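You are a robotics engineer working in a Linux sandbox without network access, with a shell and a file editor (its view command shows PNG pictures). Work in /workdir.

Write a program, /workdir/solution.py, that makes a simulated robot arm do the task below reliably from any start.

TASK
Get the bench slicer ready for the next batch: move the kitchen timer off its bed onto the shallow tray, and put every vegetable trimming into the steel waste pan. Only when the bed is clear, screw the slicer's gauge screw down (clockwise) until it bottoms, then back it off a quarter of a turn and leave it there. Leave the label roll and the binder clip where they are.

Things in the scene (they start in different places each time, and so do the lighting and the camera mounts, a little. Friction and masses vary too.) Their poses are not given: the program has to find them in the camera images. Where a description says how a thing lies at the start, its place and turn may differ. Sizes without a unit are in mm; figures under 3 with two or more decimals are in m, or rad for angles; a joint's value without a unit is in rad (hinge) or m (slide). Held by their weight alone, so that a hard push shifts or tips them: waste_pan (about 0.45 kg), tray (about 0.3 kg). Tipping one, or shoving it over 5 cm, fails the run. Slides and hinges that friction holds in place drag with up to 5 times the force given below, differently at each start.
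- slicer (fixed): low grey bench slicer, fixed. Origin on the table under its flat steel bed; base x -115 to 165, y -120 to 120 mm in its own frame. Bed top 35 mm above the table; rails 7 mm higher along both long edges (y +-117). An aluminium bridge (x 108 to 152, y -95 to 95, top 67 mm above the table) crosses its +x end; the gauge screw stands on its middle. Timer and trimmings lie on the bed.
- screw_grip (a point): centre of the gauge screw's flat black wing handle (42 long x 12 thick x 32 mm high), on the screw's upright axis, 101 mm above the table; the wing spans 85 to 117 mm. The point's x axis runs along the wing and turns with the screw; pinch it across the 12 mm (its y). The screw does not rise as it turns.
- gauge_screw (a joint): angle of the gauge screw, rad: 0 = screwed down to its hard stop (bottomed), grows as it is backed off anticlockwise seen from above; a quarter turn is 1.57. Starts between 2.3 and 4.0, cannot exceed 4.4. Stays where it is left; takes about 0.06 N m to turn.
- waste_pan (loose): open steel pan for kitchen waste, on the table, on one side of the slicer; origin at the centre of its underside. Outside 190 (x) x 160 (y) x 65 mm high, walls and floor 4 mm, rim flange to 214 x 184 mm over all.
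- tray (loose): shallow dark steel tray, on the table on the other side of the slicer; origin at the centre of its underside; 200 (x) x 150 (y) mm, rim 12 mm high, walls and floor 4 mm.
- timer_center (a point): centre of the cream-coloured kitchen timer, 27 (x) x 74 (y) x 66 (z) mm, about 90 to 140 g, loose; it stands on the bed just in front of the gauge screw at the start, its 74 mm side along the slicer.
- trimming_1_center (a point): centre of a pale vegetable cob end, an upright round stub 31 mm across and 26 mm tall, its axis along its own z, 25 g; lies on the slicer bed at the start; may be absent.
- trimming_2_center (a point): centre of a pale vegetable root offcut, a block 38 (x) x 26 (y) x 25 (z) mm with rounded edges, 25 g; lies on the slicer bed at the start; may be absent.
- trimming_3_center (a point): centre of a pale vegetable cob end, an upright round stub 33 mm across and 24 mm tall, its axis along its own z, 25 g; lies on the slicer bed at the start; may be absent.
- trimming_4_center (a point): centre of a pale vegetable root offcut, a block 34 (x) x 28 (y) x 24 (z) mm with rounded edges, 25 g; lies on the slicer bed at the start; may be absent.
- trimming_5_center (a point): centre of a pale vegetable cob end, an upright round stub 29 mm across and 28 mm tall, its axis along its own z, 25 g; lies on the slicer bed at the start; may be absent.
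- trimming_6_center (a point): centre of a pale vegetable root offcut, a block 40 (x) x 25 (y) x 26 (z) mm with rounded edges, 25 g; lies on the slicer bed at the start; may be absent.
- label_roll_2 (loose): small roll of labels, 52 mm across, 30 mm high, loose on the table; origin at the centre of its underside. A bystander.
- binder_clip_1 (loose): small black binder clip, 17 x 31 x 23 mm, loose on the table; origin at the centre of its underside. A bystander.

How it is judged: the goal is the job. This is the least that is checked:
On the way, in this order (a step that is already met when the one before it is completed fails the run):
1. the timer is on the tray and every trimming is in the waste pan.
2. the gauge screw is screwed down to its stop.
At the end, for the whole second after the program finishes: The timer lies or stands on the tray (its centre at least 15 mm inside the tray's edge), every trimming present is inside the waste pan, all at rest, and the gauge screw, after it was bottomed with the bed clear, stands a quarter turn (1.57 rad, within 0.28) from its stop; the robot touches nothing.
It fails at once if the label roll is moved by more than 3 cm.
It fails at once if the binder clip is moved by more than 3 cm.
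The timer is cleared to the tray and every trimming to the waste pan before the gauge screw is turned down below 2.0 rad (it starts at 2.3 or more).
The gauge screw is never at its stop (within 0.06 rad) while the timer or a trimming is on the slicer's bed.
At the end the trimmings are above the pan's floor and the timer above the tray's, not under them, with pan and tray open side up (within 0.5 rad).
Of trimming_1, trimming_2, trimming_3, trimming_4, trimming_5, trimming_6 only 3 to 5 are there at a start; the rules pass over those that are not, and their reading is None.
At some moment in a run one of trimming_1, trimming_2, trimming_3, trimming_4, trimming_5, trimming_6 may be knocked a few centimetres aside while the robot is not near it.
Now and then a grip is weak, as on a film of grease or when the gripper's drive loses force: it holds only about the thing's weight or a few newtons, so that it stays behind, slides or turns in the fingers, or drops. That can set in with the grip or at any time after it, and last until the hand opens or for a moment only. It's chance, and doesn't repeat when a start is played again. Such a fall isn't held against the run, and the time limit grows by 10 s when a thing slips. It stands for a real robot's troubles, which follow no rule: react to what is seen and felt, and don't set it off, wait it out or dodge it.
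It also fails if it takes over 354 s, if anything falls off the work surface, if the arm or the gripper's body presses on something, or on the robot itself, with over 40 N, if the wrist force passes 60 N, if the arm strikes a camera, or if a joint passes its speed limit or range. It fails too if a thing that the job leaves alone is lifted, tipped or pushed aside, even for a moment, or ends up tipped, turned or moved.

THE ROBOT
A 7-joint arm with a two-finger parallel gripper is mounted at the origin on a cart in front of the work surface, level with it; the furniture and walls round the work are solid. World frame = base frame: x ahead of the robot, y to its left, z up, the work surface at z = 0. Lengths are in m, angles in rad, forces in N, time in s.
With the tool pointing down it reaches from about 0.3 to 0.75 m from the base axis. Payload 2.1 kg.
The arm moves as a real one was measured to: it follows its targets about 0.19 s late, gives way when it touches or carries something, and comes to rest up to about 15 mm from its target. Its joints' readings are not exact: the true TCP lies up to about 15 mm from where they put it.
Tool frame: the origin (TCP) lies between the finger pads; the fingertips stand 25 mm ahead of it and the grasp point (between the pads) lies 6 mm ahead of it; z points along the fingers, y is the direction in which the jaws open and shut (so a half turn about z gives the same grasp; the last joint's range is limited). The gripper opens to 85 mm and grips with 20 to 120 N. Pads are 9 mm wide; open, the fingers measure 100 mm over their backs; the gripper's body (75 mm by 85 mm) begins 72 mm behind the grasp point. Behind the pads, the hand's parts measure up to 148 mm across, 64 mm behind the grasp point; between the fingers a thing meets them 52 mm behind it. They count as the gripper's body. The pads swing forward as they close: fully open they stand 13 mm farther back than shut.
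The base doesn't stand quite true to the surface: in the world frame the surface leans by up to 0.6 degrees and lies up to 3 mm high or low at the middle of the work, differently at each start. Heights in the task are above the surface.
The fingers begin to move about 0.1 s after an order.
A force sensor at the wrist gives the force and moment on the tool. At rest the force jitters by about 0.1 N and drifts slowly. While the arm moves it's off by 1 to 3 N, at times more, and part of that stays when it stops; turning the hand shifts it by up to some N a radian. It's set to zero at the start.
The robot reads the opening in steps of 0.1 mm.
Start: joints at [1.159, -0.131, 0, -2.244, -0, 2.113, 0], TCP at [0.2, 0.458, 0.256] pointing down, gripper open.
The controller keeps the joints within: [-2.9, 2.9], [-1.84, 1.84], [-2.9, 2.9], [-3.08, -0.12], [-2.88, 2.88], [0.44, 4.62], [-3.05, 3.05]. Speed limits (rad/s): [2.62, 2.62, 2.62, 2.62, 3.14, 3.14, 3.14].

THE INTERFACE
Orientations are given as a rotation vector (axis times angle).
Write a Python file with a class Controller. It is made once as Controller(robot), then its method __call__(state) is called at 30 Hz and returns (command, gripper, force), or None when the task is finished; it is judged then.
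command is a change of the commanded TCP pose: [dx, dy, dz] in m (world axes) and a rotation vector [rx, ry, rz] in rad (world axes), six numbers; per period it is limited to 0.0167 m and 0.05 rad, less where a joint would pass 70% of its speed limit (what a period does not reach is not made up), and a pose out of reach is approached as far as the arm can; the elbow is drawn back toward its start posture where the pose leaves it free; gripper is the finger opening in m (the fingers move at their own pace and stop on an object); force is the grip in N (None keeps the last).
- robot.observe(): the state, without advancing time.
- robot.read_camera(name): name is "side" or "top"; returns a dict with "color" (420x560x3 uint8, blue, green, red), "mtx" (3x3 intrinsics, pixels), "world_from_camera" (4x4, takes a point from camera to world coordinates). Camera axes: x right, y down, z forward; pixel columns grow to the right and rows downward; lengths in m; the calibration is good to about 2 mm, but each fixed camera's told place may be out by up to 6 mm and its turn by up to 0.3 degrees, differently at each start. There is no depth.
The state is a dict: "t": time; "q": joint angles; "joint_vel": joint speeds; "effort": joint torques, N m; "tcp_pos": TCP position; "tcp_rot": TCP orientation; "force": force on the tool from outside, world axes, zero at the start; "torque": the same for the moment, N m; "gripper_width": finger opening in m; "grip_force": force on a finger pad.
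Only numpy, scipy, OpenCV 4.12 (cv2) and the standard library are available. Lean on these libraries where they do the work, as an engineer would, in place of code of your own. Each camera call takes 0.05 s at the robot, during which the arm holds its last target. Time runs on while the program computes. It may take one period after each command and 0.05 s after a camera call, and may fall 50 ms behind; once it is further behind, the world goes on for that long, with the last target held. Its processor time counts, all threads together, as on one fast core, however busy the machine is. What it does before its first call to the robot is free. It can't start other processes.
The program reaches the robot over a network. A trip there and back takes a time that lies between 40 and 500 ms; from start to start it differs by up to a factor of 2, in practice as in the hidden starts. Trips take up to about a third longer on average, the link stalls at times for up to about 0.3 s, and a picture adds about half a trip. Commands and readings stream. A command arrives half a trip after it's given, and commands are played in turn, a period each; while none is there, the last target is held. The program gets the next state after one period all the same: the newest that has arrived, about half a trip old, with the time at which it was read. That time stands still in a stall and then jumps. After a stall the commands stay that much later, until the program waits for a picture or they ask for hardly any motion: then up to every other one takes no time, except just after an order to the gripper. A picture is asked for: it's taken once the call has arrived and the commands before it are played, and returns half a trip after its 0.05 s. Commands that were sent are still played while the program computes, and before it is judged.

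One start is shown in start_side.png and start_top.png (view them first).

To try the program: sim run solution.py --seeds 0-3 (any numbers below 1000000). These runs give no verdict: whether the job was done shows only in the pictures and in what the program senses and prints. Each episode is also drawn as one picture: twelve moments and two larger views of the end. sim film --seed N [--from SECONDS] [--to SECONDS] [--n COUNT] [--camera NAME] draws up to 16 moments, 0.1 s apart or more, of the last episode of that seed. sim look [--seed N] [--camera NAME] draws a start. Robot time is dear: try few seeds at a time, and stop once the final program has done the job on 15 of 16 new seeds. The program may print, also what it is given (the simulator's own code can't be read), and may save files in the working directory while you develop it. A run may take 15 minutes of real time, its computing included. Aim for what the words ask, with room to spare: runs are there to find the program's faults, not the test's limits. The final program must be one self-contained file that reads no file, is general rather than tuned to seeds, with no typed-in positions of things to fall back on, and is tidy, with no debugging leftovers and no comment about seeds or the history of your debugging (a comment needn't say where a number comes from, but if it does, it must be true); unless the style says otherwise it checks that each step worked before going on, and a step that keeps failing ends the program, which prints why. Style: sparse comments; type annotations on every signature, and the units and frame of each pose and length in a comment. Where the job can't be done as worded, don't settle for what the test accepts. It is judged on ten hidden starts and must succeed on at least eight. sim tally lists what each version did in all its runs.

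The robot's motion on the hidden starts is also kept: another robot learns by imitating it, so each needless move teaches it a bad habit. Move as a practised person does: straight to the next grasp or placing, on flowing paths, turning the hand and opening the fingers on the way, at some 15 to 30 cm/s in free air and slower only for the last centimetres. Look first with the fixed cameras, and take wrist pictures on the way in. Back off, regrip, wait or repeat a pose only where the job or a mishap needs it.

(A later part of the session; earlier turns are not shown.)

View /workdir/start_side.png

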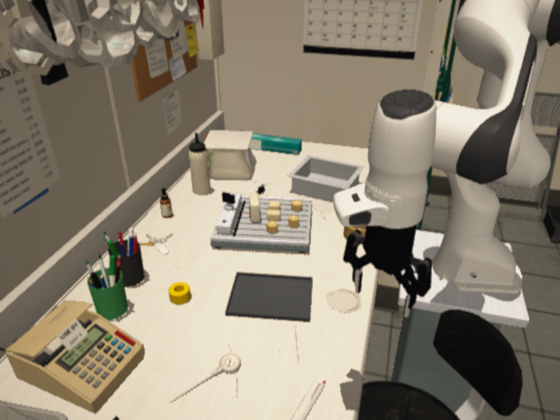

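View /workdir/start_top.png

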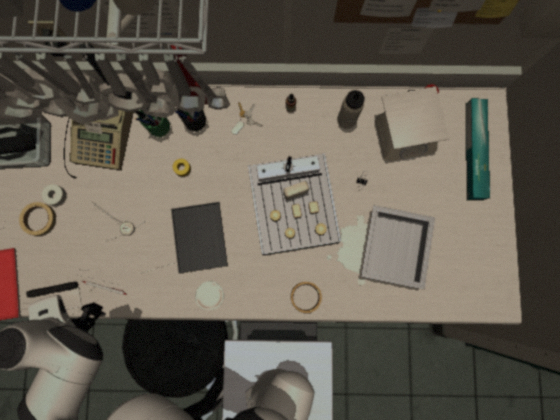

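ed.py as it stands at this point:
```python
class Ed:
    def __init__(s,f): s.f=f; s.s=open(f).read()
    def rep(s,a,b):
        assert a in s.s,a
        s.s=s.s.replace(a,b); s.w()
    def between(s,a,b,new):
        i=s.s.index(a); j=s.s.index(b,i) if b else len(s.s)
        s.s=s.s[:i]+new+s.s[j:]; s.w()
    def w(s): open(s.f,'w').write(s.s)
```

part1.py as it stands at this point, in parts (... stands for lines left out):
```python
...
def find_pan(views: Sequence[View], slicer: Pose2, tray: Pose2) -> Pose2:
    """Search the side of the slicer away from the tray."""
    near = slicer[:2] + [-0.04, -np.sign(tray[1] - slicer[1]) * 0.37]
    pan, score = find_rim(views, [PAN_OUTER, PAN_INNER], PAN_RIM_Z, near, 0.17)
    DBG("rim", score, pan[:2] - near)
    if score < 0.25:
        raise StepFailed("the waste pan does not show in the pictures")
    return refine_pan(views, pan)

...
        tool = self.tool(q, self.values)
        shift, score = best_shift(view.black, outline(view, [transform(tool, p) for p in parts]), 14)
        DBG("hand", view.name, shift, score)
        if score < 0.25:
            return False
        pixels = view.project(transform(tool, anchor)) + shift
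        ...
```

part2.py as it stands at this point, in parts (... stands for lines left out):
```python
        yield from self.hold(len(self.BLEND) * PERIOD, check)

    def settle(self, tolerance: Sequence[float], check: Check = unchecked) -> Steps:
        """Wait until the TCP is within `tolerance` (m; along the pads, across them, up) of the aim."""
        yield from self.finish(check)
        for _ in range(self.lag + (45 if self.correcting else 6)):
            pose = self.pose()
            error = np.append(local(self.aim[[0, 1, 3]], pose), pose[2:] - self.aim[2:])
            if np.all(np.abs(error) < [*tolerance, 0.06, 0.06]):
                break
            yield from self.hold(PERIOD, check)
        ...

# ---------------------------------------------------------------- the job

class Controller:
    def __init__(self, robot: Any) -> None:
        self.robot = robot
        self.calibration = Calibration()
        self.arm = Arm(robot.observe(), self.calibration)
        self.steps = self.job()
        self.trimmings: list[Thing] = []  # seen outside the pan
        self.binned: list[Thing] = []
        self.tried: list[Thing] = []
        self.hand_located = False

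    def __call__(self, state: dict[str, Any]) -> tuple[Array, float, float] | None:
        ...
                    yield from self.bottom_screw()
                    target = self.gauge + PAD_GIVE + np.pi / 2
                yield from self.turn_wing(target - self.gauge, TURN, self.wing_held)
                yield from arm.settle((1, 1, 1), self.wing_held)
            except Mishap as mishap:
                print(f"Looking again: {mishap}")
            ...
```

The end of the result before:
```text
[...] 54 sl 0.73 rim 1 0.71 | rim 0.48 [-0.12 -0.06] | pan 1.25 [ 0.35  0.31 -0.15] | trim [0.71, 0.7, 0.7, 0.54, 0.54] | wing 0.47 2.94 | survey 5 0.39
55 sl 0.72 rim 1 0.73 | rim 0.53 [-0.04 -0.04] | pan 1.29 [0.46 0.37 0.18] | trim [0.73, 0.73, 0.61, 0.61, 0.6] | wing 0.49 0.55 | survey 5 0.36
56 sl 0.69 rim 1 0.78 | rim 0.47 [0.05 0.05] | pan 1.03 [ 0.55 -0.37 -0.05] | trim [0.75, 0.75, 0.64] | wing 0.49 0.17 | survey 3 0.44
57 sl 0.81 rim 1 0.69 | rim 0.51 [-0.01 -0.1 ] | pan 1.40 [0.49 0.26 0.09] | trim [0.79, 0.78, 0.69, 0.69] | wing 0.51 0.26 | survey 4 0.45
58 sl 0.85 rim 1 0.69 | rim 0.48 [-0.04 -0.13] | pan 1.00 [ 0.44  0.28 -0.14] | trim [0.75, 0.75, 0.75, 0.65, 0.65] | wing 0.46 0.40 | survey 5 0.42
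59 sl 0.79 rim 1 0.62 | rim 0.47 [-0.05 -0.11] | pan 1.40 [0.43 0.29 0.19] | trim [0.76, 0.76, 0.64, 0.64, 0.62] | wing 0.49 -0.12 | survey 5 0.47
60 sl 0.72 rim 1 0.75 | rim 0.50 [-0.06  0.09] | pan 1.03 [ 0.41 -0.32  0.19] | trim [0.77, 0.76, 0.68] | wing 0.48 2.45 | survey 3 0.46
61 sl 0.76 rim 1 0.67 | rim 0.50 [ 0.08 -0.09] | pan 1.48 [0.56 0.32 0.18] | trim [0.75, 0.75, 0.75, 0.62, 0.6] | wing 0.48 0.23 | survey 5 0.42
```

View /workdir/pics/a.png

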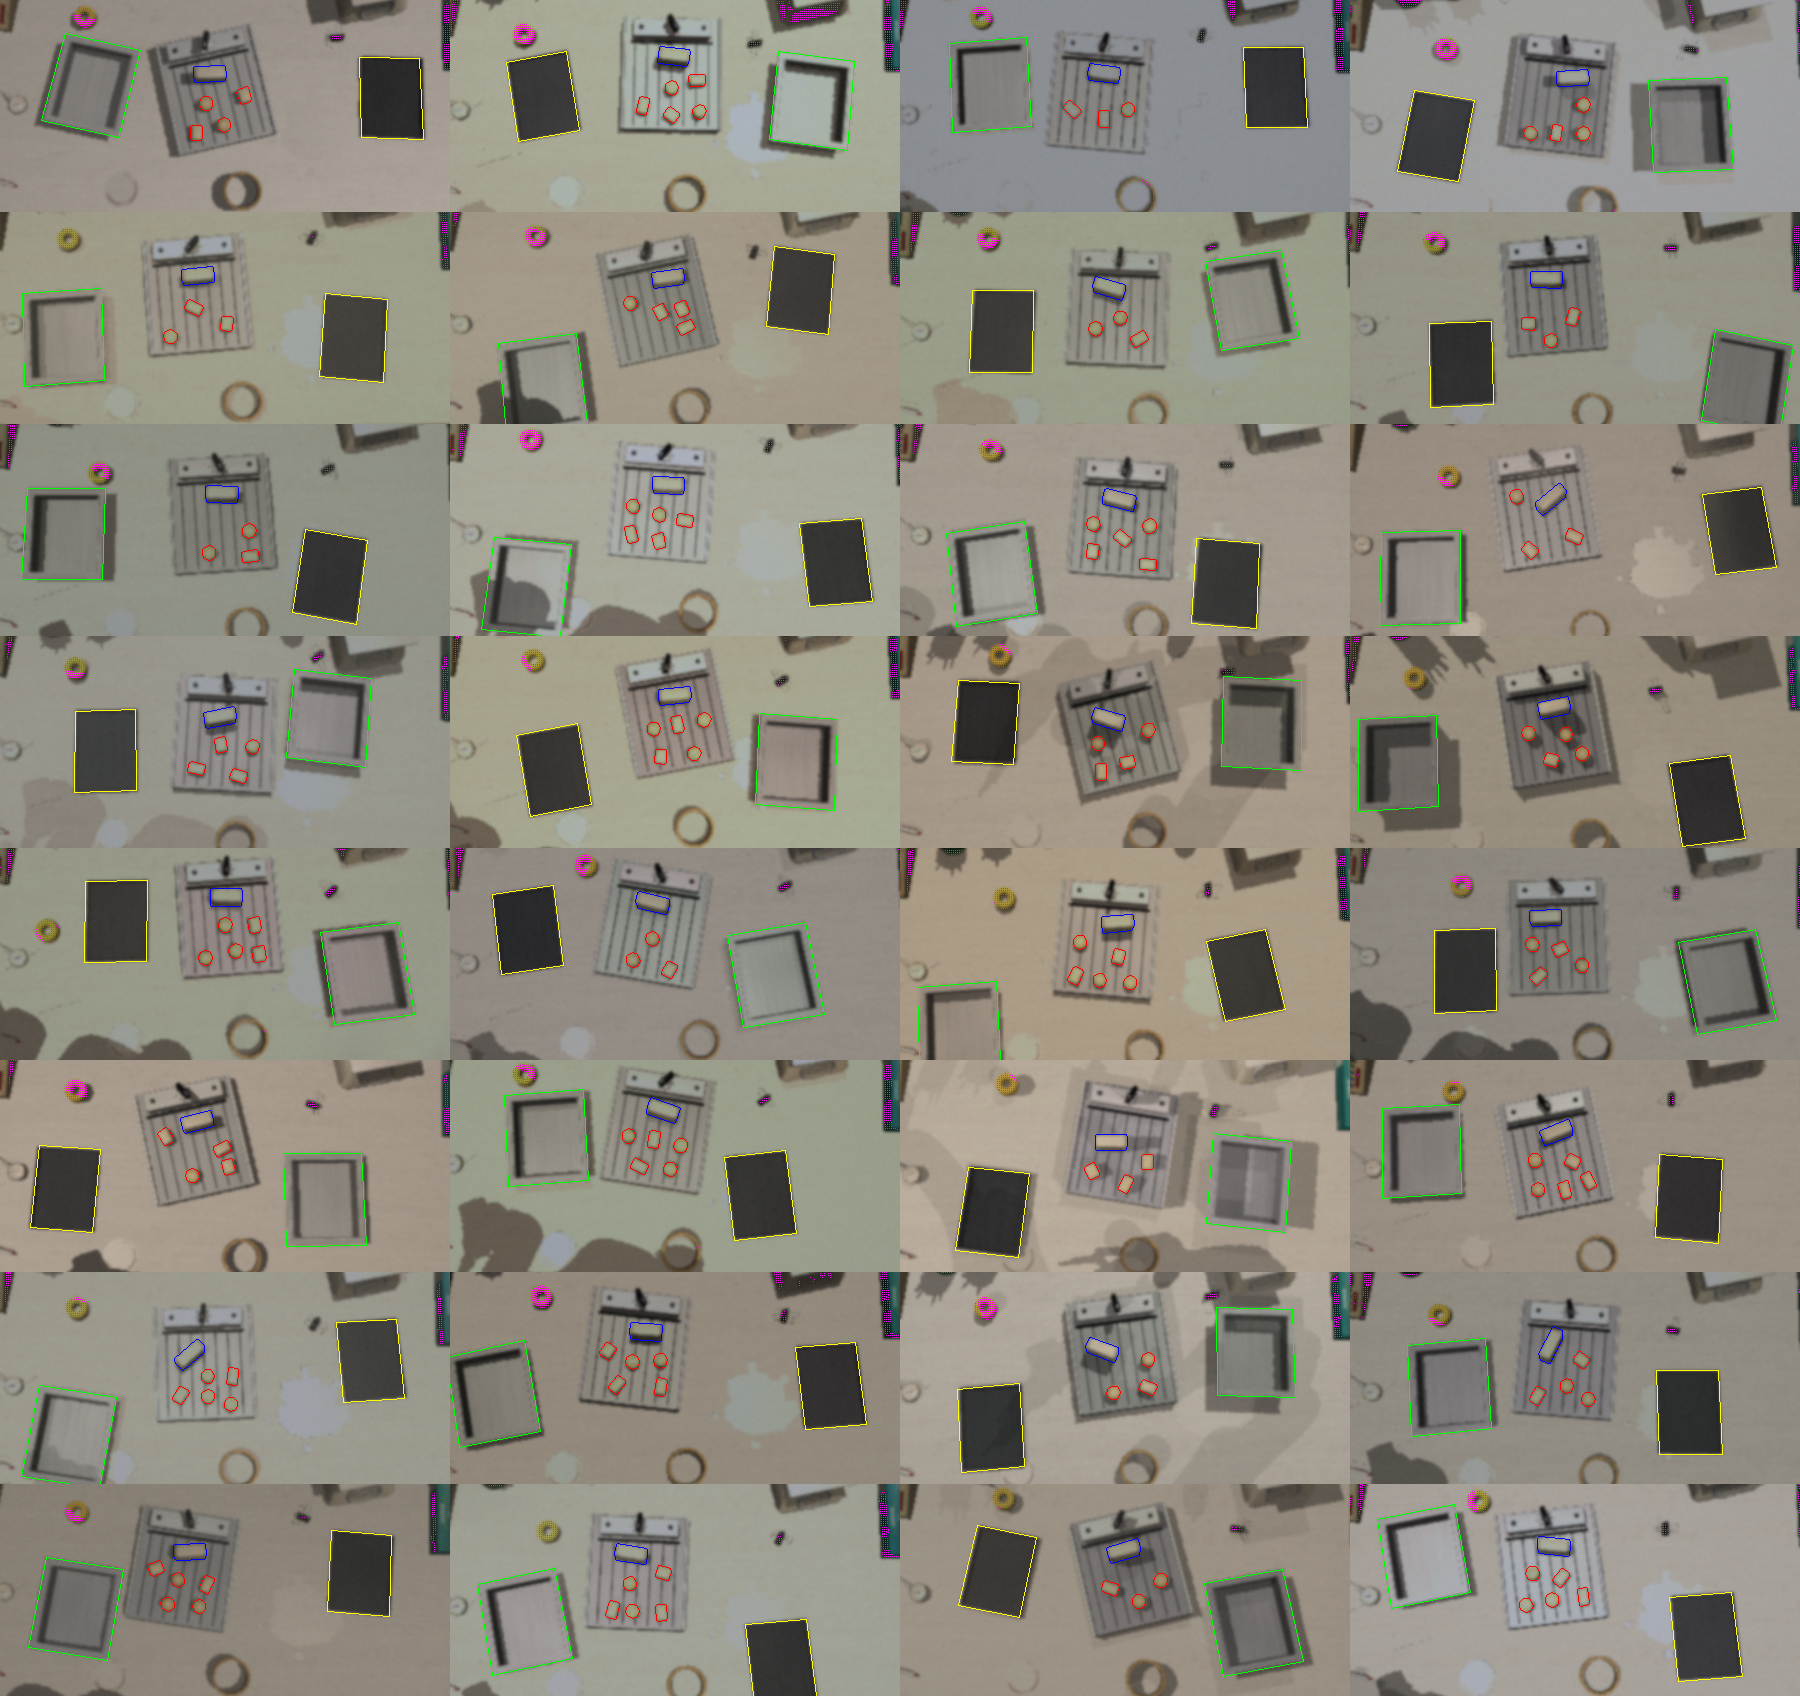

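```bash
cd /workdir; python3 - <<'E'
from ed import Ed
e=Ed('part1.py')
e.rep("near, 0.17)","near, 0.19)")
e.rep('''    if score < 0.25:
        raise StepFailed("the waste''','''    if score < 0.2:
        raise StepFailed("the waste''')
e.rep("+ 1.05","+ 0.95")
e=Ed('part2.py')
e.rep("class Controller:\n",'''class Controller:
    first_views: list[View]  # top and side, before anything is moved
    tray: Pose2
    pan: Pose2
    clutter: Array  # top points of bystanders, m, bench frame
    timer: Thing  # its score is 0 while its place is only a guess
    count: int  # trimmings at the start
    gauge: float  # the wing's angle from the slicer's x axis, rad; near 0 at the screw's stop

''')
e.rep("arm.settle((1, 1, 1), self.wing_held)","arm.settle([np.inf] * 3, self.wing_held)")
e.rep('"""Wait until the TCP is within `tolerance` (m; along the pads, across them, up) of the aim."""','"""Wait until the hand has turned and is within `tolerance` (m, tool x, tool y and up)."""')
e.rep('''            if np.all(np.abs(error) < [*tolerance, 0.06, 0.06]):''','''            if np.all(np.abs(error) < [*tolerance, 0.06, 0.06]):''')
E
cat part1.py part2.py | grep -v '^ *DBG(' > solution.py; awk 'length>100{print FILENAME": "FNR": "length}' solution.py | wc -l; sed -n '/^# -* planning/,$p' solution.py | head -330
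```

```bash
cd /workdir; sed -n '/    def survey/,$p' solution.py; awk 'length>104{print FNR": "$0}' solution.py
```

```text
21
# ---------------------------------------------------------------- planning

class Grasp(NamedTuple):
    thing: Thing
    pose: HandPose
    width: float  # of the thing between the pads, m
    opening: float  # of the fingers on the way in, m
    room: float  # least gap on either side of a finger, m
    merit: float


def raised(pose: HandPose, rise: float) -> HandPose:
    """`pose` drawn back by `rise` (m) along the fingers."""
    yaw, lean = pose[3:]
    back = [np.sin(lean) * np.cos(yaw), np.sin(lean) * np.sin(yaw), np.cos(lean), 0, 0]
    return pose + rise * np.array(back)


def turned(pose: HandPose, angle: float) -> HandPose:
    return pose + [0, 0, 0, angle, 0]


def yaw_range(point: Array) -> tuple[float, float]:
    """Hand yaws (rad) that the last joint allows over a bench point (m)."""
    bearing = float(np.arctan2(point[1], point[0]))
    return bearing - 2.9, bearing + 2.9


def hand_boxes(opening: float) -> Array:
    """Rows of half x, half y and underside height, m, about the TCP."""
    half, tip = opening / 2, tip_reach(opening)
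    return np.array([[0.005, half + 0.008, -tip], [0.011, half + 0.014, 0.02 - tip],
                     [0.02, half + 0.034, 0.058 - tip], [0.04, 0.074, 0.06]])


def laden_boxes(grasp: Grasp, opening: float) -> Array:
    """The hand's boxes and one round the thing it holds."""
    half = np.abs(local(grasp.pose[[0, 1, 3]], grasp.thing.corners())).max(0)
    return np.vstack([hand_boxes(opening), [*half, grasp.thing.base - grasp.pose[2]]])


def gaps(pose: HandPose, boxes: Array, obstacles: Array) -> tuple[Array, Array]:
    """Gaps (m) beside and under each box to each obstacle point (m, bench frame)."""
    (x, y), z = local(pose[[0, 1, 3]], obstacles).T, obstacles[:, 2] - pose[2]
    c, s = np.cos(pose[4]), np.sin(pose[4])
    half_x, half_y, underside = boxes.T[..., None]
    dx, dy = np.abs(c * x - s * z) - half_x, np.abs(y) - half_y
    beside = np.hypot(np.maximum(dx, 0), np.maximum(dy, 0)) + np.minimum(np.maximum(dx, dy), 0)
    return beside, underside - (s * x + c * z)


def clearance(pose: HandPose, boxes: Array, obstacles: Array) -> float:
    """Room (m) round the hand, counting what it does not pass well above."""
    beside, under = gaps(pose, boxes, obstacles)
    return float(np.maximum(beside, 2 * under).min(initial=1))


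def nearby(obstacles: Array, point: Array, reach: float) -> Array:
    return obstacles[np.linalg.norm(obstacles[:, :2] - point[:2], axis=1) < reach]


def plan_grasp(thing: Thing, obstacles: Array, hand: HandPose) -> Grasp:
    """The grasp with room round both fingers that turns the hand least."""
    length, breadth, height = thing.shape.size
    low, high = yaw_range(thing.pose)
    obstacles = nearby(obstacles, thing.pose, 0.12)
    if thing.shape.is_round:
        ways = [(hand[3] + k * np.pi / 12, breadth) for k in range(-12, 13)]
    else:
        ways = [(thing.pose[2] + k * np.pi / 2, length if k % 2 else breadth) for k in range(-5, 4)]
    grasps = []
    for leans in ([0.0], [-0.55, 0.55]):
        for (yaw, width), lean, slack in product(ways, leans, (0.03, 0.022, 0.014)):
            if not low + 0.2 < yaw < high - 0.2:
                continue
            pinch = np.array([*thing.pose[:2], thing.base + max(0.014, height - 0.025), yaw, lean])
            pose, opening = raised(pinch, tip_reach(width) - 0.007), min(width + slack, MAX_OPENING)
            room = min(clearance(pose, hand_boxes(opening), obstacles), (opening - width) / 2)
            merit = min(room, 0.01) + 0.3 * room - 0.002 * abs(yaw - hand[3]) - 0.15 * (width - breadth)
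            grasps.append(Grasp(thing, pose, width, opening, room, merit - 0.004 * abs(lean)))
        if max(grasp.room for grasp in grasps) > 0.002:
            break
    return max(grasps, key=lambda grasp: grasp.merit)


def plan_release(grasp: Grasp, spots: Array, underside: float, obstacles: Array) -> HandPose:
    """The roomiest of the bench spots (x, y in m) to let go, the thing's underside at that height."""
    boxes = laden_boxes(grasp, grasp.width + 0.014)
    middle = spots.mean(0)
    obstacles = nearby(obstacles, middle, 0.15)
    options = []
    for spot in spots:
        low, high = yaw_range(spot)
        for turn in (0, -0.5, 0.5):
            yaw = np.clip(grasp.pose[3] + turn, low + 0.2, high - 0.2)
            pose = np.array([*spot, underside + grasp.pose[2] - grasp.thing.base, yaw, 0])
            room = min(clearance(pose, boxes, obstacles), 0.018)
            options.append((room - 0.008 * abs(turn) + 0.01 * np.linalg.norm(spot - middle), *pose))
    return np.array(max(options)[1:])


def left_at(grasp: Grasp, hand: HandPose) -> Thing:
    """The grasped thing as it stands in a container once the hand has let go at `hand`."""
    pose = np.append(hand[:2], grasp.thing.pose[2] + hand[3] - grasp.pose[3])
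    return grasp.thing._replace(pose=pose, base=FLOOR_Z)


def plan_arc(start: HandPose, end: HandPose, boxes: Array, obstacles: Array) -> Array:
    """HandPose waypoints of the lowest arch from `start` to `end` that clears the obstacles."""
    path = np.linspace(start, end, 21)
    for pose, margin in zip(path, np.linspace(0.018, 0.035, len(path))):
        beside, under = gaps(pose, boxes, nearby(obstacles, pose, 0.13))
        pose[:] = raised(pose, np.max(0.025 - under[beside < margin], initial=0))
    index = np.arange(len(path))
    profile = np.vstack([np.column_stack([index, path[:, 2]]), [[0, -1], [index[-1], -1]]])
    return path[np.intersect1d(ConvexHull(profile).vertices, index)]


# ---------------------------------------------------------------- motion

PERIOD = 1 / 30  # s
TRAVEL, CLIMB, APPROACH = 0.27, 0.18, 0.07  # m/s
TURN = 1.3  # rad/s
VANTAGES = ((0.28, 0.0, 0.19), (0.25, -0.28, 0.19))  # TCP out of the cameras' way, m, bench frame
STOP_TORQUE = 0.6  # N m, well over the screw's drag
PAD_GIVE = 0.07  # rad that the hand has turned past the wing at STOP_TORQUE


class Mishap(Exception):
    """Something felt on the way that calls for another try."""


class Contact(Mishap):
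    """The hand, or what it holds, has met something."""


Check = Callable[[], None]


def unchecked() -> None:
    return None


class Arm:
    """Smooths waypoints into commands and makes up for the arm's friction and joint errors."""

    BLEND = np.hanning(15)[1:-1] / np.hanning(15).sum()
    MOST_BIAS = np.array([0.015, 0.015, 0.005])  # m, bench axes

    def __init__(self, state: dict[str, Any], calibration: Calibration) -> None:
        self.state, self.calibration = state, calibration
        self.sent_position = np.array(state["tcp_pos"])  # m, world frame
        self.sent_rotation = Rotation.from_rotvec(state["tcp_rot"])
        self.goal: HandPose = np.zeros(5)
        self.goal = self.pose()
        self.aims = deque([self.goal] * len(self.BLEND), len(self.BLEND))
        self.bias = np.zeros(3)  # m, added to the goal against friction
        self.trail = deque([np.append(self.goal[:3], self.bias)] * 60, 60)
        self.lag = 14  # periods from a command until its effect is read
        self.correcting = False
        self.opening, self.grip = MAX_OPENING, 40.0
        self.wrenches = deque([np.zeros(6)], 4)

    def pose(self) -> HandPose:
        tool = self.calibration.tool(self.state["q"], self.calibration.values)
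        yaw = self.goal[3] + wrap(np.arctan2(tool[1, 0], tool[0, 0]) - self.goal[3], 2 * np.pi)
        return np.array([*tool[:3, 3], yaw, -np.arcsin(tool[2, 0])])

    @property
    def aim(self) -> HandPose:
        return self.aims[-1]

    @property
    def width(self) -> float:
        return self.state["gripper_width"]

    @property
    def wrench(self) -> Array:
        """Smoothed force (N) and moment (N m) on the tool, world axes."""
        return np.mean(self.wrenches, 0)

    def read(self, state: dict[str, Any]) -> None:
        fresh = state["t"] > self.state["t"]
        self.state = state
        self.wrenches.append(np.append(state["force"], state["torque"]))
        if fresh and self.correcting:
            # The delay varies, so the reading is compared with the nearest goal of about that age.
            past = np.array(self.trail)[-self.lag - 6:-self.lag + 3]
            errors = past[:, :3] - self.pose()[:3]
            nearest = np.linalg.norm(errors, axis=1).argmin()
            if np.linalg.norm(past[-1, :3] - past[0, :3]) < 0.004:
                change = 0.2 * (past[nearest, 3:] + errors[nearest] - self.bias)
                self.bias = np.clip(self.bias + change, -self.MOST_BIAS, self.MOST_BIAS)

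    def command(self) -> tuple[Array, float, float]:
        self.goal = self.BLEND @ np.array(self.aims)
        self.trail.append(np.append(self.goal[:3], self.bias))
        position = self.goal[:3] + self.bias + self.state["tcp_pos"] - self.pose()[:3]
        rotation = Rotation.from_euler("xyz", [np.pi, self.goal[4], self.goal[3]])
        move, turn = position - self.sent_position, (rotation * self.sent_rotation.inv()).as_rotvec()
        move /= max(1, np.linalg.norm(move) / 0.012)
        turn /= max(1, np.linalg.norm(turn) / 0.049)
        self.sent_position = self.sent_position + move
        self.sent_rotation = Rotation.from_rotvec(turn) * self.sent_rotation
        return np.append(move, turn), self.opening, self.grip

    def restart_at(self, goal: HandPose) -> None:
        """Drop what is left of the current move and hold `goal`."""
        self.goal = goal
        self.aims.extend([goal] * len(self.aims))
        self.trail.extend([np.append(goal[:3], self.bias)] * len(self.trail))

    def glide(self, target: HandPose, speed: float, check: Check = unchecked, turn: float = TURN) -> Steps:
        """Head for `target` at `speed` (m/s) and `turn` (rad/s); the next move blends in."""
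        start, way = self.aim, target - self.aim
        periods = round(max(np.linalg.norm(way[:3]) / speed, np.hypot(*way[3:]) / turn) / PERIOD)
        self.aims[-1] = start if periods else target
        for step in range(periods):
            self.aims.append(start + way * (step + 1) / periods)
            yield
            check()

    def hold(self, seconds: float, check: Check = unchecked) -> Steps:
        for _ in range(round(seconds / PERIOD)):
            self.aims.append(self.aim)
            yield
            check()

    def finish(self, check: Check = unchecked) -> Steps:
        """Play out the end of the current move."""
        yield from self.hold(len(self.BLEND) * PERIOD, check)

    def settle(self, tolerance: Sequence[float], check: Check = unchecked) -> Steps:
        """Wait until the hand has turned and is within `tolerance` (m, tool x, tool y and up)."""
        yield from self.finish(check)
        for _ in range(self.lag + (45 if self.correcting else 6)):
            pose = self.pose()
            error = np.append(local(self.aim[[0, 1, 3]], pose), pose[2:] - self.aim[2:])
            if np.all(np.abs(error) < [*tolerance, 0.06, 0.06]):
                break
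            yield from self.hold(PERIOD, check)

    def touch_check(self, limit: float, also: Check = unchecked) -> Check:
        """A check for an upward force of `limit` (N) over what is felt now."""
        rest = self.wrench[2]

        def check() -> None:
            also()
            if self.wrench[2] - rest > limit:
                self.restart_at(raised(self.goal, np.clip(self.pose()[2] - self.goal[2], 0, 0.025)))
                raise Contact("the hand met something on the way down")
        return check

    def grip_check(self, width: float) -> Check:
        """A check that the fingers have not closed past a thing of about `width` (m)."""
        def check() -> None:
            if self.width < min(0.6 * width, 0.018):
                raise Mishap("the fingers are empty")
        return check


# ---------------------------------------------------------------- the job

class Controller:
    first_views: list[View]  # top and side, before anything is moved
    tray: Pose2
    pan: Pose2
    clutter: Array  # top points of bystanders, m, bench frame
    timer: Thing  # its score is 0 while its place is only a guess
    count: int  # trimmings at the start
    gauge: float  # the wing's angle from the slicer's x axis, rad; near 0 at the screw's stop

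    def __init__(self, robot: Any) -> None:
        self.robot = robot
        self.calibration = Calibration()
        self.arm = Arm(robot.observe(), self.calibration)
        self.steps = self.job()
        self.trimmings: list[Thing] = []  # seen outside the pan
        self.binned: list[Thing] = []
        self.tried: list[Thing] = []
        self.hand_located = False

    def __call__(self, state: dict[str, Any]) -> tuple[Array, float, float] | None:
        self.arm.read(state)
        try:
            next(self.steps)
        except StopIteration:
            return None
        except StepFailed as failure:
            print(f"Stopped: {failure}")
            return None
        return self.arm.command()

    def job(self) -> Steps:
        self.survey()
        yield from self.clear_bed()
        yield from self.set_gauge()

    # ------------------------------------------------------------ looking

    @property
    def slicer(self) -> Pose2:
        return self.calibration.slicer

    def look(self, name: str) -> View:
        view = self.calibration.view(name, self.robot.read_camera(name))
        self.arm.state = self.robot.observe()
        self.arm.restart_at(self.arm.goal)
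        return view

    def calibrate(self, views: Sequence[View]) -> bool:
        """Add the hand as `views` show it, and carry what is known over to the refined frame."""
        arm, calibration = self.arm, self.calibration
        seen = [calibration.sight_hand(view, arm.state["q"], arm.width) for view in views]
        hand, slicer = arm.pose(), self.slicer.copy()
        calibration.solve([*views, *self.first_views])
        arm.restart_at(arm.goal + (arm.pose() - hand) * [1, 1, 1, 0, 0])

        def carried(pose: Pose2) -> Pose2:
            return np.append(place(self.slicer, local(slicer, pose)), pose[2])
        self.tray, self.pan = carried(self.tray), carried(self.pan)
        self.timer, *self.trimmings = [thing._replace(pose=carried(thing.pose))
                                       for thing in (self.timer, *self.trimmings)]
        return all(seen)

    def survey(self) -> None:
        began = self.arm.state["t"]
        top, side = views = [self.look("top"), self.look("side")]
        trip = ((self.arm.state["t"] - began) / 2 - 0.03) / 1.5
        self.arm.lag = round((np.clip(trip, 0.04, 0.7) + 0.24) / PERIOD)
```

```text
    def survey(self) -> None:
        began = self.arm.state["t"]
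        top, side = views = [self.look("top"), self.look("side")]
        trip = ((self.arm.state["t"] - began) / 2 - 0.03) / 1.5
        self.arm.lag = round((np.clip(trip, 0.04, 0.7) + 0.24) / PERIOD)
        self.first_views = views
        slicer = find_slicer(top)
        self.calibration.sight_slicer(side, refine_slicer(side, slicer, 0.028))
        self.calibration.sight_slicer(top, slicer)
        self.calibration.solve(views)
        self.arm.restart_at(self.arm.pose())
        self.tray = find_tray(top, side, self.slicer)
        self.pan = find_pan(views, self.slicer, self.tray)
        self.clutter = find_clutter(top, [(ahead(self.slicer, SLICER_MID), SLICER_SIZE),
                                          (self.tray, TRAY_SIZE), (self.pan, PAN_OUTER)])
        fits = self.fits_on_bed(top)
        tiles = place(self.slicer, [[x, y, BED_Z] for x in (0, 0.06) for y in (-0.06, 0, 0.06)])
        self.timer = find_timer(views, [TIMER_UPRIGHT], tiles, distinct(fits, CLEAR_FIT))
        if self.timer.score < TIMER_FIT:
            raise StepFailed("the timer does not show on the slicer's bed")
        self.trimmings = distinct(self.plausible(fits), FAINT_FIT)
        self.count = len(self.trimmings)
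        self.gauge = self.read_gauge(views, np.pi)

    def read_gauge(self, views: Sequence[View], expected: float) -> float:
        """The wing's angle (rad) from the slicer's x axis, in the half turn round `expected`."""
        wing = locate(views, Thing(WING, ahead(self.slicer, SCREW_X), WING_LOW), 0.0)
        if wing.score < FAINT_FIT:
            raise StepFailed("the gauge screw's wing does not show")
        return expected + wrap(wing.pose[2] - self.slicer[2] - expected)

    def support(self, points: Array) -> Array:
        """Height (m) of what a thing would rest on at bench x, y (m)."""
        parts = ((ahead(self.slicer, SCREW_X), BRIDGE_SIZE, BRIDGE_Z),
                 (ahead(self.slicer, SLICER_MID), SLICER_SIZE, BED_Z),
                 (self.tray, TRAY_SIZE, FLOOR_Z), (self.pan, PAN_INNER, FLOOR_Z))
        return np.max([z * (inset(pose, size, points) > 0) for pose, size, z in parts], 0)

    def timer_on_tray(self) -> bool:
        return bool(inset(self.tray, TRAY_SIZE, self.timer.pose) > 0.028)

    def plausible(self, fits: Sequence[Thing]) -> list[Thing]:
        """The fits that are neither part of the timer nor faint ones already tried in vain."""
        return [fit for fit in fits if not self.first_views[0].covers(self.timer, fit.middle)
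                and (fit.score > 0.5 or sum(overlap(fit, tried) for tried in self.tried) < 2)]

    def fits_on_bed(self, top: View) -> list[Thing]:
        area = at_height(place(self.slicer, grid(0.15, 0.003)), BED_Z)
        return fit_trimmings(top, area, inset(ahead(self.slicer, -0.006), (0.216, 0.22), area) > 0)

    def missing(self) -> int:
        return self.count - len(self.binned) - len(self.trimmings)

    def recheck_bed(self, top: View) -> None:
        """Find the trimmings on the bed anew; keep those known to be off it or behind the arm."""
        q = self.arm.state["q"]
        kept = [t for t in self.trimmings if t.base != BED_Z or top.behind_arm(t.middle, q)]
        fits = [t for t in self.plausible(self.fits_on_bed(top)) if not top.behind_arm(t.middle, q)]
        self.trimmings = [fit for rank, fit in enumerate(distinct(kept + fits, FAINT_FIT))
                          if fit.score >= CLEAR_FIT or rank < self.count - len(self.binned)]

    def find_missing_trimmings(self, top: View) -> None:
        """Make up the count with the best fits in the pan or anywhere else that has changed."""
        first, area = self.first_views[0], work_area(0.003)
        area = at_height(area, self.support(area))
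        changes = top.changes_since(first)
        changed = sample(changes.cue, top.project(area + [0, 0, 0.015])) > 0.06
        in_pan = inset(self.pan, PAN_INNER, area) > 0
        elsewhere = changed & ~in_pan & (inset(self.slicer, (0.21, 0.21), area) < 0)
        elsewhere &= inset(self.timer.pose, self.timer.shape.size, area) < -0.008
        strays = [fit for view in (top, changes) for fit in fit_trimmings(view, area, elsewhere)
                  if inset(self.pan, PAN_INNER, fit.pose) < 0
                  and not top.behind_arm(fit.middle, self.arm.state["q"])
                  and not any(overlap(fit, known) for known in self.trimmings)
                  and locate([first], fit, 0.0).score + 0.1 < locate([top], fit, 0.0).score]
        binned = distinct(fit_trimmings(top, area, in_pan), FAINT_FIT)
        extra = distinct(self.plausible(strays) + binned[len(self.binned):], 0.3)[:self.missing()]
        strays = [fit for fit in extra if not any(fit is thing for thing in binned)]
        self.trimmings += strays
        if len(extra) > len(strays):
            self.binned = binned[:len(self.binned) + len(extra) - len(strays)]

    def find_fallen_timer(self, views: Sequence[View], reach: float) -> bool:
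        """Look for the timer, however it lies, within `reach` (m) of where it last was."""
        top, q = views[0], self.arm.state["q"]
        tiles = self.timer.pose[:2] + grid(reach, 0.06).reshape(-1, 2)
        tiles = [tile for tile in at_height(tiles, self.support(tiles))
                 if tile[0] > 0.26 and np.hypot(*tile[:2]) < REACH[1] and not top.behind_arm(tile, q)]
        trimmings = distinct(self.fits_on_bed(top), CLEAR_FIT) + self.binned
        changes = [view.changes_since(first) for view, first in zip(views, self.first_views)]
        fits = [self.timer._replace(score=0.0)]
        for layers, where in ((views, tiles), (changes, [tile for tile in tiles if tile[2] < BED_Z])):
            if where:
                fit = find_timer(layers, TIMER_LIES, np.array(where), trimmings)
                fits.append(locate(layers, fit._replace(base=float(self.support(fit.pose))), 0.009))
        if best_of(fits).score < TIMER_FIT:
            return False
        self.timer = best_of(fits)
        return True

    def step_back_and_look(self, vantage: Sequence[float]) -> Steps:
        """Take the hand out of the cameras' way to `vantage` (m, bench frame); return both views."""
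        arm = self.arm
        arm.correcting, arm.opening = False, max(arm.opening, 0.04)
        yield from arm.glide(raised(arm.aim, np.clip(0.12 - arm.aim[2], 0, 0.04)), CLIMB)
        yield from self.travel(np.array([*vantage, np.clip(arm.aim[3], *yaw_range(vantage)), 0]), 0.05)
        yield from arm.finish()
        return [self.look("side"), self.look("top")][::-1]

    def take_stock(self) -> Steps:
        """After a mishap, find out where everything is now."""
        for vantage, reach in zip(VANTAGES, (0.12, 0.24)):
            views = yield from self.step_back_and_look(vantage)
            self.pan = refine_pan(views, self.pan)
            timer_found = ((self.timer.score > 0 and self.timer_shows(views[0]))
                           or self.find_fallen_timer(views, reach))
            self.trimmings = []
            self.recheck_bed(views[0])
            if self.missing() > 0:
                self.find_missing_trimmings(views[0])
            if timer_found and (self.trimmings or self.missing() <= 0):
                return
        if not timer_found:
            raise StepFailed("the timer cannot be found")
        print(f"{self.missing()} trimming(s) neither on the bed nor on the bench; taken to be in the pan")
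        self.count -= self.missing()

    def timer_shows(self, top: View) -> bool:
        """Whether a pale patch of the timer's size shows on the dark tray, where it was put."""
        step = 0.003  # m
        area = at_height(place(self.tray, grid(0.1, step)), TRAY_RIM_Z)
        paler = sample(self.first_views[0].dark - top.dark, top.project(area)) > 0.3
        patch = area[paler & (inset(self.tray, TRAY_SIZE, area) > 0.003)]
        if len(patch) * step ** 2 < 0.65 * np.prod(TIMER_UPRIGHT.size[:2]):
            return False
        return self.timer_on_tray() and top.covers(self.timer, patch.mean(0))

    def obstacles(self, but: Thing | None = None) -> Array:
        """Points (m, bench frame) along the top edges of what the hand must keep clear of."""
        screw = ahead(self.slicer, SCREW_X)
        rails = [[x, y] for x in np.arange(-0.115, 0.165, 0.008) for y in (-0.115, 0.115)]
        edges = [(self.slicer, rails, RAIL_Z), (screw, rectangle(BRIDGE_SIZE, 0.008), BRIDGE_Z),
                 (ahead(self.slicer, SLICER_MID), rectangle(SLICER_SIZE, 0.008), BED_Z),
                 (screw + [0, 0, self.gauge], rectangle(WING_SIZE, 0.006), WING_TOP),
                 (self.pan, rectangle(PAN_INNER, 0.008), PAN_RIM_Z),
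                 (self.pan, rectangle(PAN_OUTER, 0.008), PAN_RIM_Z),
                 (self.tray, rectangle(TRAY_SIZE, 0.008), TRAY_RIM_Z)]
        things = [t for t in (self.timer, *self.trimmings, *self.binned) if t is not but]
        return np.vstack([at_height(place(pose, points), z) for pose, points, z in edges]
                         + [thing.top_edge() for thing in things] + [self.clutter])

    # ------------------------------------------------------------ handling

    def travel(self, end: HandPose, opening: float) -> Steps:
        """Rise clear and arch over to `end` empty-handed, setting the fingers on the way."""
        arm = self.arm
        boxes = hand_boxes(max(opening, arm.opening))
        first, *rest = plan_arc(arm.aim, end, boxes, self.obstacles())

        def set_fingers_once_away() -> None:
            if np.linalg.norm((arm.goal - first)[:2]) > 0.1:
                arm.opening = opening
        yield from arm.glide(first, CLIMB)
        for waypoint in rest:
            yield from arm.glide(waypoint, TRAVEL, set_fingers_once_away)
        arm.opening = opening

    def reach_over(self, grasp: Grasp) -> Steps:
        rise = grasp.thing.top + 0.03 + tip_reach(grasp.opening) - grasp.pose[2]
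        yield from self.travel(raised(grasp.pose, rise), grasp.opening)

    def take(self, grasp: Grasp, force: float) -> Steps:
        """Lower the open fingers round the thing and close them with `force` (N)."""
        arm = self.arm
        arm.correcting = True
        check = arm.touch_check(7.0)
        if grasp.room < 0.007 or grasp.opening - grasp.width < 0.02:
            rise = grasp.thing.top + 0.012 + tip_reach(grasp.opening) - grasp.pose[2]
            yield from arm.glide(raised(grasp.pose, rise), APPROACH, check)
            yield from arm.settle((0.004, 0.0025, 0.01), check)
        yield from arm.glide(raised(grasp.pose, 0.025), 0.13, check)
        yield from arm.glide(grasp.pose, APPROACH, check)
        yield from arm.settle((0.004 if grasp.thing.shape.is_round else 0.006, 0.006, 0.005), check)
        arm.opening, arm.grip = 0.0, force
        yield from arm.hold(0.27, check)
        arm.correcting = False

    def carry(self, grasp: Grasp, release: HandPose, speed: float, tolerance: float) -> Steps:
        """Arch over, come down at `speed` (m/s) and let go on touching or within `tolerance` (m)."""
        arm = self.arm
        held = arm.grip_check(grasp.width)
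        first, *rest = plan_arc(raised(arm.aim, 0.035), raised(release, 0.04),
                                laden_boxes(grasp, grasp.width), self.obstacles(grasp.thing))
        yield from arm.glide(first, CLIMB, held)
        for waypoint in rest:
            yield from arm.glide(waypoint, TRAVEL, held)
        check = arm.touch_check(4.5, held)
        with suppress(Contact):
            yield from arm.glide(raised(release, 0.018), CLIMB, check)
            yield from arm.glide(release, speed, check)
            yield from arm.settle((0.015, 0.015, tolerance), check)
        arm.opening = min(arm.width + 0.016, MAX_OPENING)
        yield from arm.hold(0.15)
        if arm.pose()[2] > release[2] + 0.03:
            raise Mishap("the thing came to rest too high")

    def locate_hand(self, grasp: Grasp) -> Steps:
        """On the way in to `grasp`, see where the hand really is, its jaws across the side view."""
        arm = self.arm
        sight = grasp.pose[:2] - self.first_views[1].pose[:2, 3]
        slant = wrap(grasp.pose[3] + np.pi / 2 - np.arctan2(sight[1], sight[0]))
        extra = np.copysign(max(0.6 - abs(slant), 0), slant)
        yield from self.reach_over(grasp._replace(pose=turned(grasp.pose, extra)))
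        yield from arm.finish()
        yield from arm.hold(0.3)
        self.hand_located = self.calibrate([self.look("side"), self.look("top")])
        if not self.hand_located:
            raise Mishap("the hand does not show in the pictures")

    def move_timer(self) -> Steps:
        arm = self.arm
        if not self.hand_located:
            yield from self.locate_hand(plan_grasp(self.timer, self.obstacles(self.timer), arm.aim))
        grasp = plan_grasp(self.timer, self.obstacles(self.timer), arm.aim)
        release = plan_release(grasp, self.tray[None, :2], FLOOR_Z - 0.001, self.obstacles(self.timer))
        yield from self.reach_over(grasp)
        yield from self.take(grasp, 50.0)
        try:
            yield from self.carry(grasp, release, APPROACH / 2, 0.005)
        except Mishap:
            self.timer = left_at(grasp, arm.pose())._replace(score=0.0)
            raise
        self.timer = left_at(grasp, arm.pose())

    def move_trimming(self) -> Steps:
        grasp = max((plan_grasp(thing, self.obstacles(thing), self.arm.aim) for thing in self.trimmings),
                    key=lambda option: option.merit)
        self.tried.append(grasp.thing)
        spots = place(self.pan, grid(1, 1 / 3).reshape(-1, 2) * [0.051, 0.042])
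        release = plan_release(grasp, spots, FLOOR_Z + 0.005, self.obstacles(grasp.thing))
        yield from self.reach_over(grasp)
        yield from self.take(grasp, 40.0)
        yield from self.carry(grasp, release, APPROACH, 0.012)
        self.trimmings = [thing for thing in self.trimmings if thing is not grasp.thing]
        self.binned.append(left_at(grasp, release))

    def clear_bed(self) -> Steps:
        mishaps = 0
        while self.trimmings or not self.timer_on_tray():
            try:
                yield from self.move_trimming() if self.timer_on_tray() else self.move_timer()
                top = self.look("top")
                self.recheck_bed(top)
                if not self.trimmings and (self.missing() > 0 or not self.timer_shows(top)):
                    raise Mishap("not everything is where it was put")
                if len(self.binned) > 8:
                    raise StepFailed("the bed is still not clear after more trips than there are trimmings")
            except Mishap as mishap:
                mishaps += 1
                if mishaps > 9:
                    raise StepFailed(f"clearing the bed keeps failing: {mishap}") from mishap
                print(f"Looking again: {mishap}")
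                yield from self.take_stock()

    # ------------------------------------------------------------ the gauge screw

    def wing_held(self) -> None:
        if self.arm.width > WING_SIZE[1] + 0.002 or self.arm.width < 0.003:
            raise Mishap("the wing is not held flat between the pads")

    def await_wing(self) -> Steps:
        """Wait until the closing fingers are felt to pinch the wing."""
        for _ in range(self.arm.lag + 30):
            if self.arm.width < WING_SIZE[1]:
                break
            yield from self.arm.hold(PERIOD)
        self.wing_held()

    def take_wing(self, turn: float) -> Steps:
        """Pinch the wing, the hand set to allow as much as it can of `turn` (rad, anticlockwise)."""
        screw = ahead(self.slicer, SCREW_X)
        low, high = yaw_range(screw)
        yaw = min((y for y in screw[2] + self.gauge + np.arange(-2, 2) * np.pi if low < y < high),
                  key=lambda y: 10 * abs(y + turn - np.clip(y + turn, low, high)) + abs(y - self.arm.aim[3]))
        pose = np.array([*screw[:2], WING_LOW + 0.006 + tip_reach(WING_SIZE[1]), yaw, 0])
        grasp = Grasp(Thing(WING, screw, WING_LOW), pose, WING_SIZE[1], 0.045, 0.016, 0.0)
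        yield from self.reach_over(grasp)
        yield from self.take(grasp, 80.0)
        yield from self.await_wing()

    def turn_wing(self, angle: float, rate: float, check: Check) -> Steps:
        """Turn the held wing by `angle` (rad, anticlockwise) at `rate` (rad/s)."""
        arm = self.arm
        start = arm.aim[3]
        try:
            yield from arm.glide(turned(arm.aim, angle), TRAVEL, check, rate)
        except Mishap:
            arm.restart_at(turned(arm.goal, arm.pose()[3] - arm.goal[3]))
            raise
        finally:
            self.gauge += arm.aim[3] - start

    def rewind_hand(self) -> Steps:
        """Let go, swing the hand half a turn back round the wing and pinch it again."""
        arm = self.arm
        yield from arm.finish(self.wing_held)
        arm.opening = 0.07
        yield from arm.hold(0.2)
        yield from arm.glide(turned(arm.aim, np.pi), TRAVEL)
        yield from arm.hold(0.35)
        arm.opening = 0.0
        yield from self.await_wing()

    def bottom_screw(self) -> Steps:
        """Turn down briskly until the wing is nearly along the slicer, then feel for the stop."""
        arm = self.arm
        low = yaw_range(arm.aim)[0]
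        if arm.aim[3] - self.gauge - 0.4 < low:
            yield from self.turn_wing(min(2.0 - self.gauge, 0), TURN, self.wing_held)
            yield from self.rewind_hand()

        def feel() -> None:
            self.wing_held()
            if arm.wrench[5] > STOP_TORQUE:
                raise Contact("the screw has bottomed")
        try:
            yield from self.turn_wing(min(0.1 - self.gauge, 0), TURN, feel)
            yield from self.turn_wing(-0.18, 0.3, feel)
            yield from self.turn_wing(-0.32, 0.08, feel)
        except Contact:
            if abs(self.gauge) < 0.3:
                return
        raise Mishap("the screw's stop was not felt where the wing shows it")

    def set_gauge(self) -> Steps:
        arm = self.arm
        target = None  # the wing's final angle from the slicer's x axis, rad, once the stop is known
        for _ in range(6):
            try:
                yield from self.take_wing(-self.gauge - 0.4 if target is None else target - self.gauge)
                if target is None:
                    yield from self.bottom_screw()
                    target = self.gauge + PAD_GIVE + np.pi / 2
                yield from self.turn_wing(target - self.gauge, TURN, self.wing_held)
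                yield from arm.settle([np.inf] * 3, self.wing_held)
            except Mishap as mishap:
                print(f"Looking again: {mishap}")
            arm.opening = 0.05
            yield from arm.hold(0.2)
            vantage = at_height(ahead(self.slicer, SCREW_X)[:2] - [0.22, 0], 0.17)
            self.gauge = self.read_gauge((yield from self.step_back_and_look(vantage)), self.gauge)
            if target is not None and abs(self.gauge - target) < 0.15:
                print(f"Done: {len(self.binned)} trimmings in the pan, timer on the tray, "
                      f"screw {self.gauge - target + np.pi / 2:.2f} rad from its stop")
                return
        raise StepFailed("the gauge screw could not be bottomed and backed off a quarter turn")
823:     def glide(self, target: HandPose, speed: float, check: Check = unchecked, turn: float = TURN) -> Steps:
1060:         print(f"{self.missing()} trimming(s) neither on the bed nor on the bench; taken to be in the pan")
1171:         grasp = max((plan_grasp(thing, self.obstacles(thing), self.arm.aim) for thing in self.trimmings),
1192:                     raise StepFailed("the bed is still not clear after more trips than there are trimmings")
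1219:                   key=lambda y: 10 * abs(y + turn - np.clip(y + turn, low, high)) + abs(y - self.arm.aim[3]))
```

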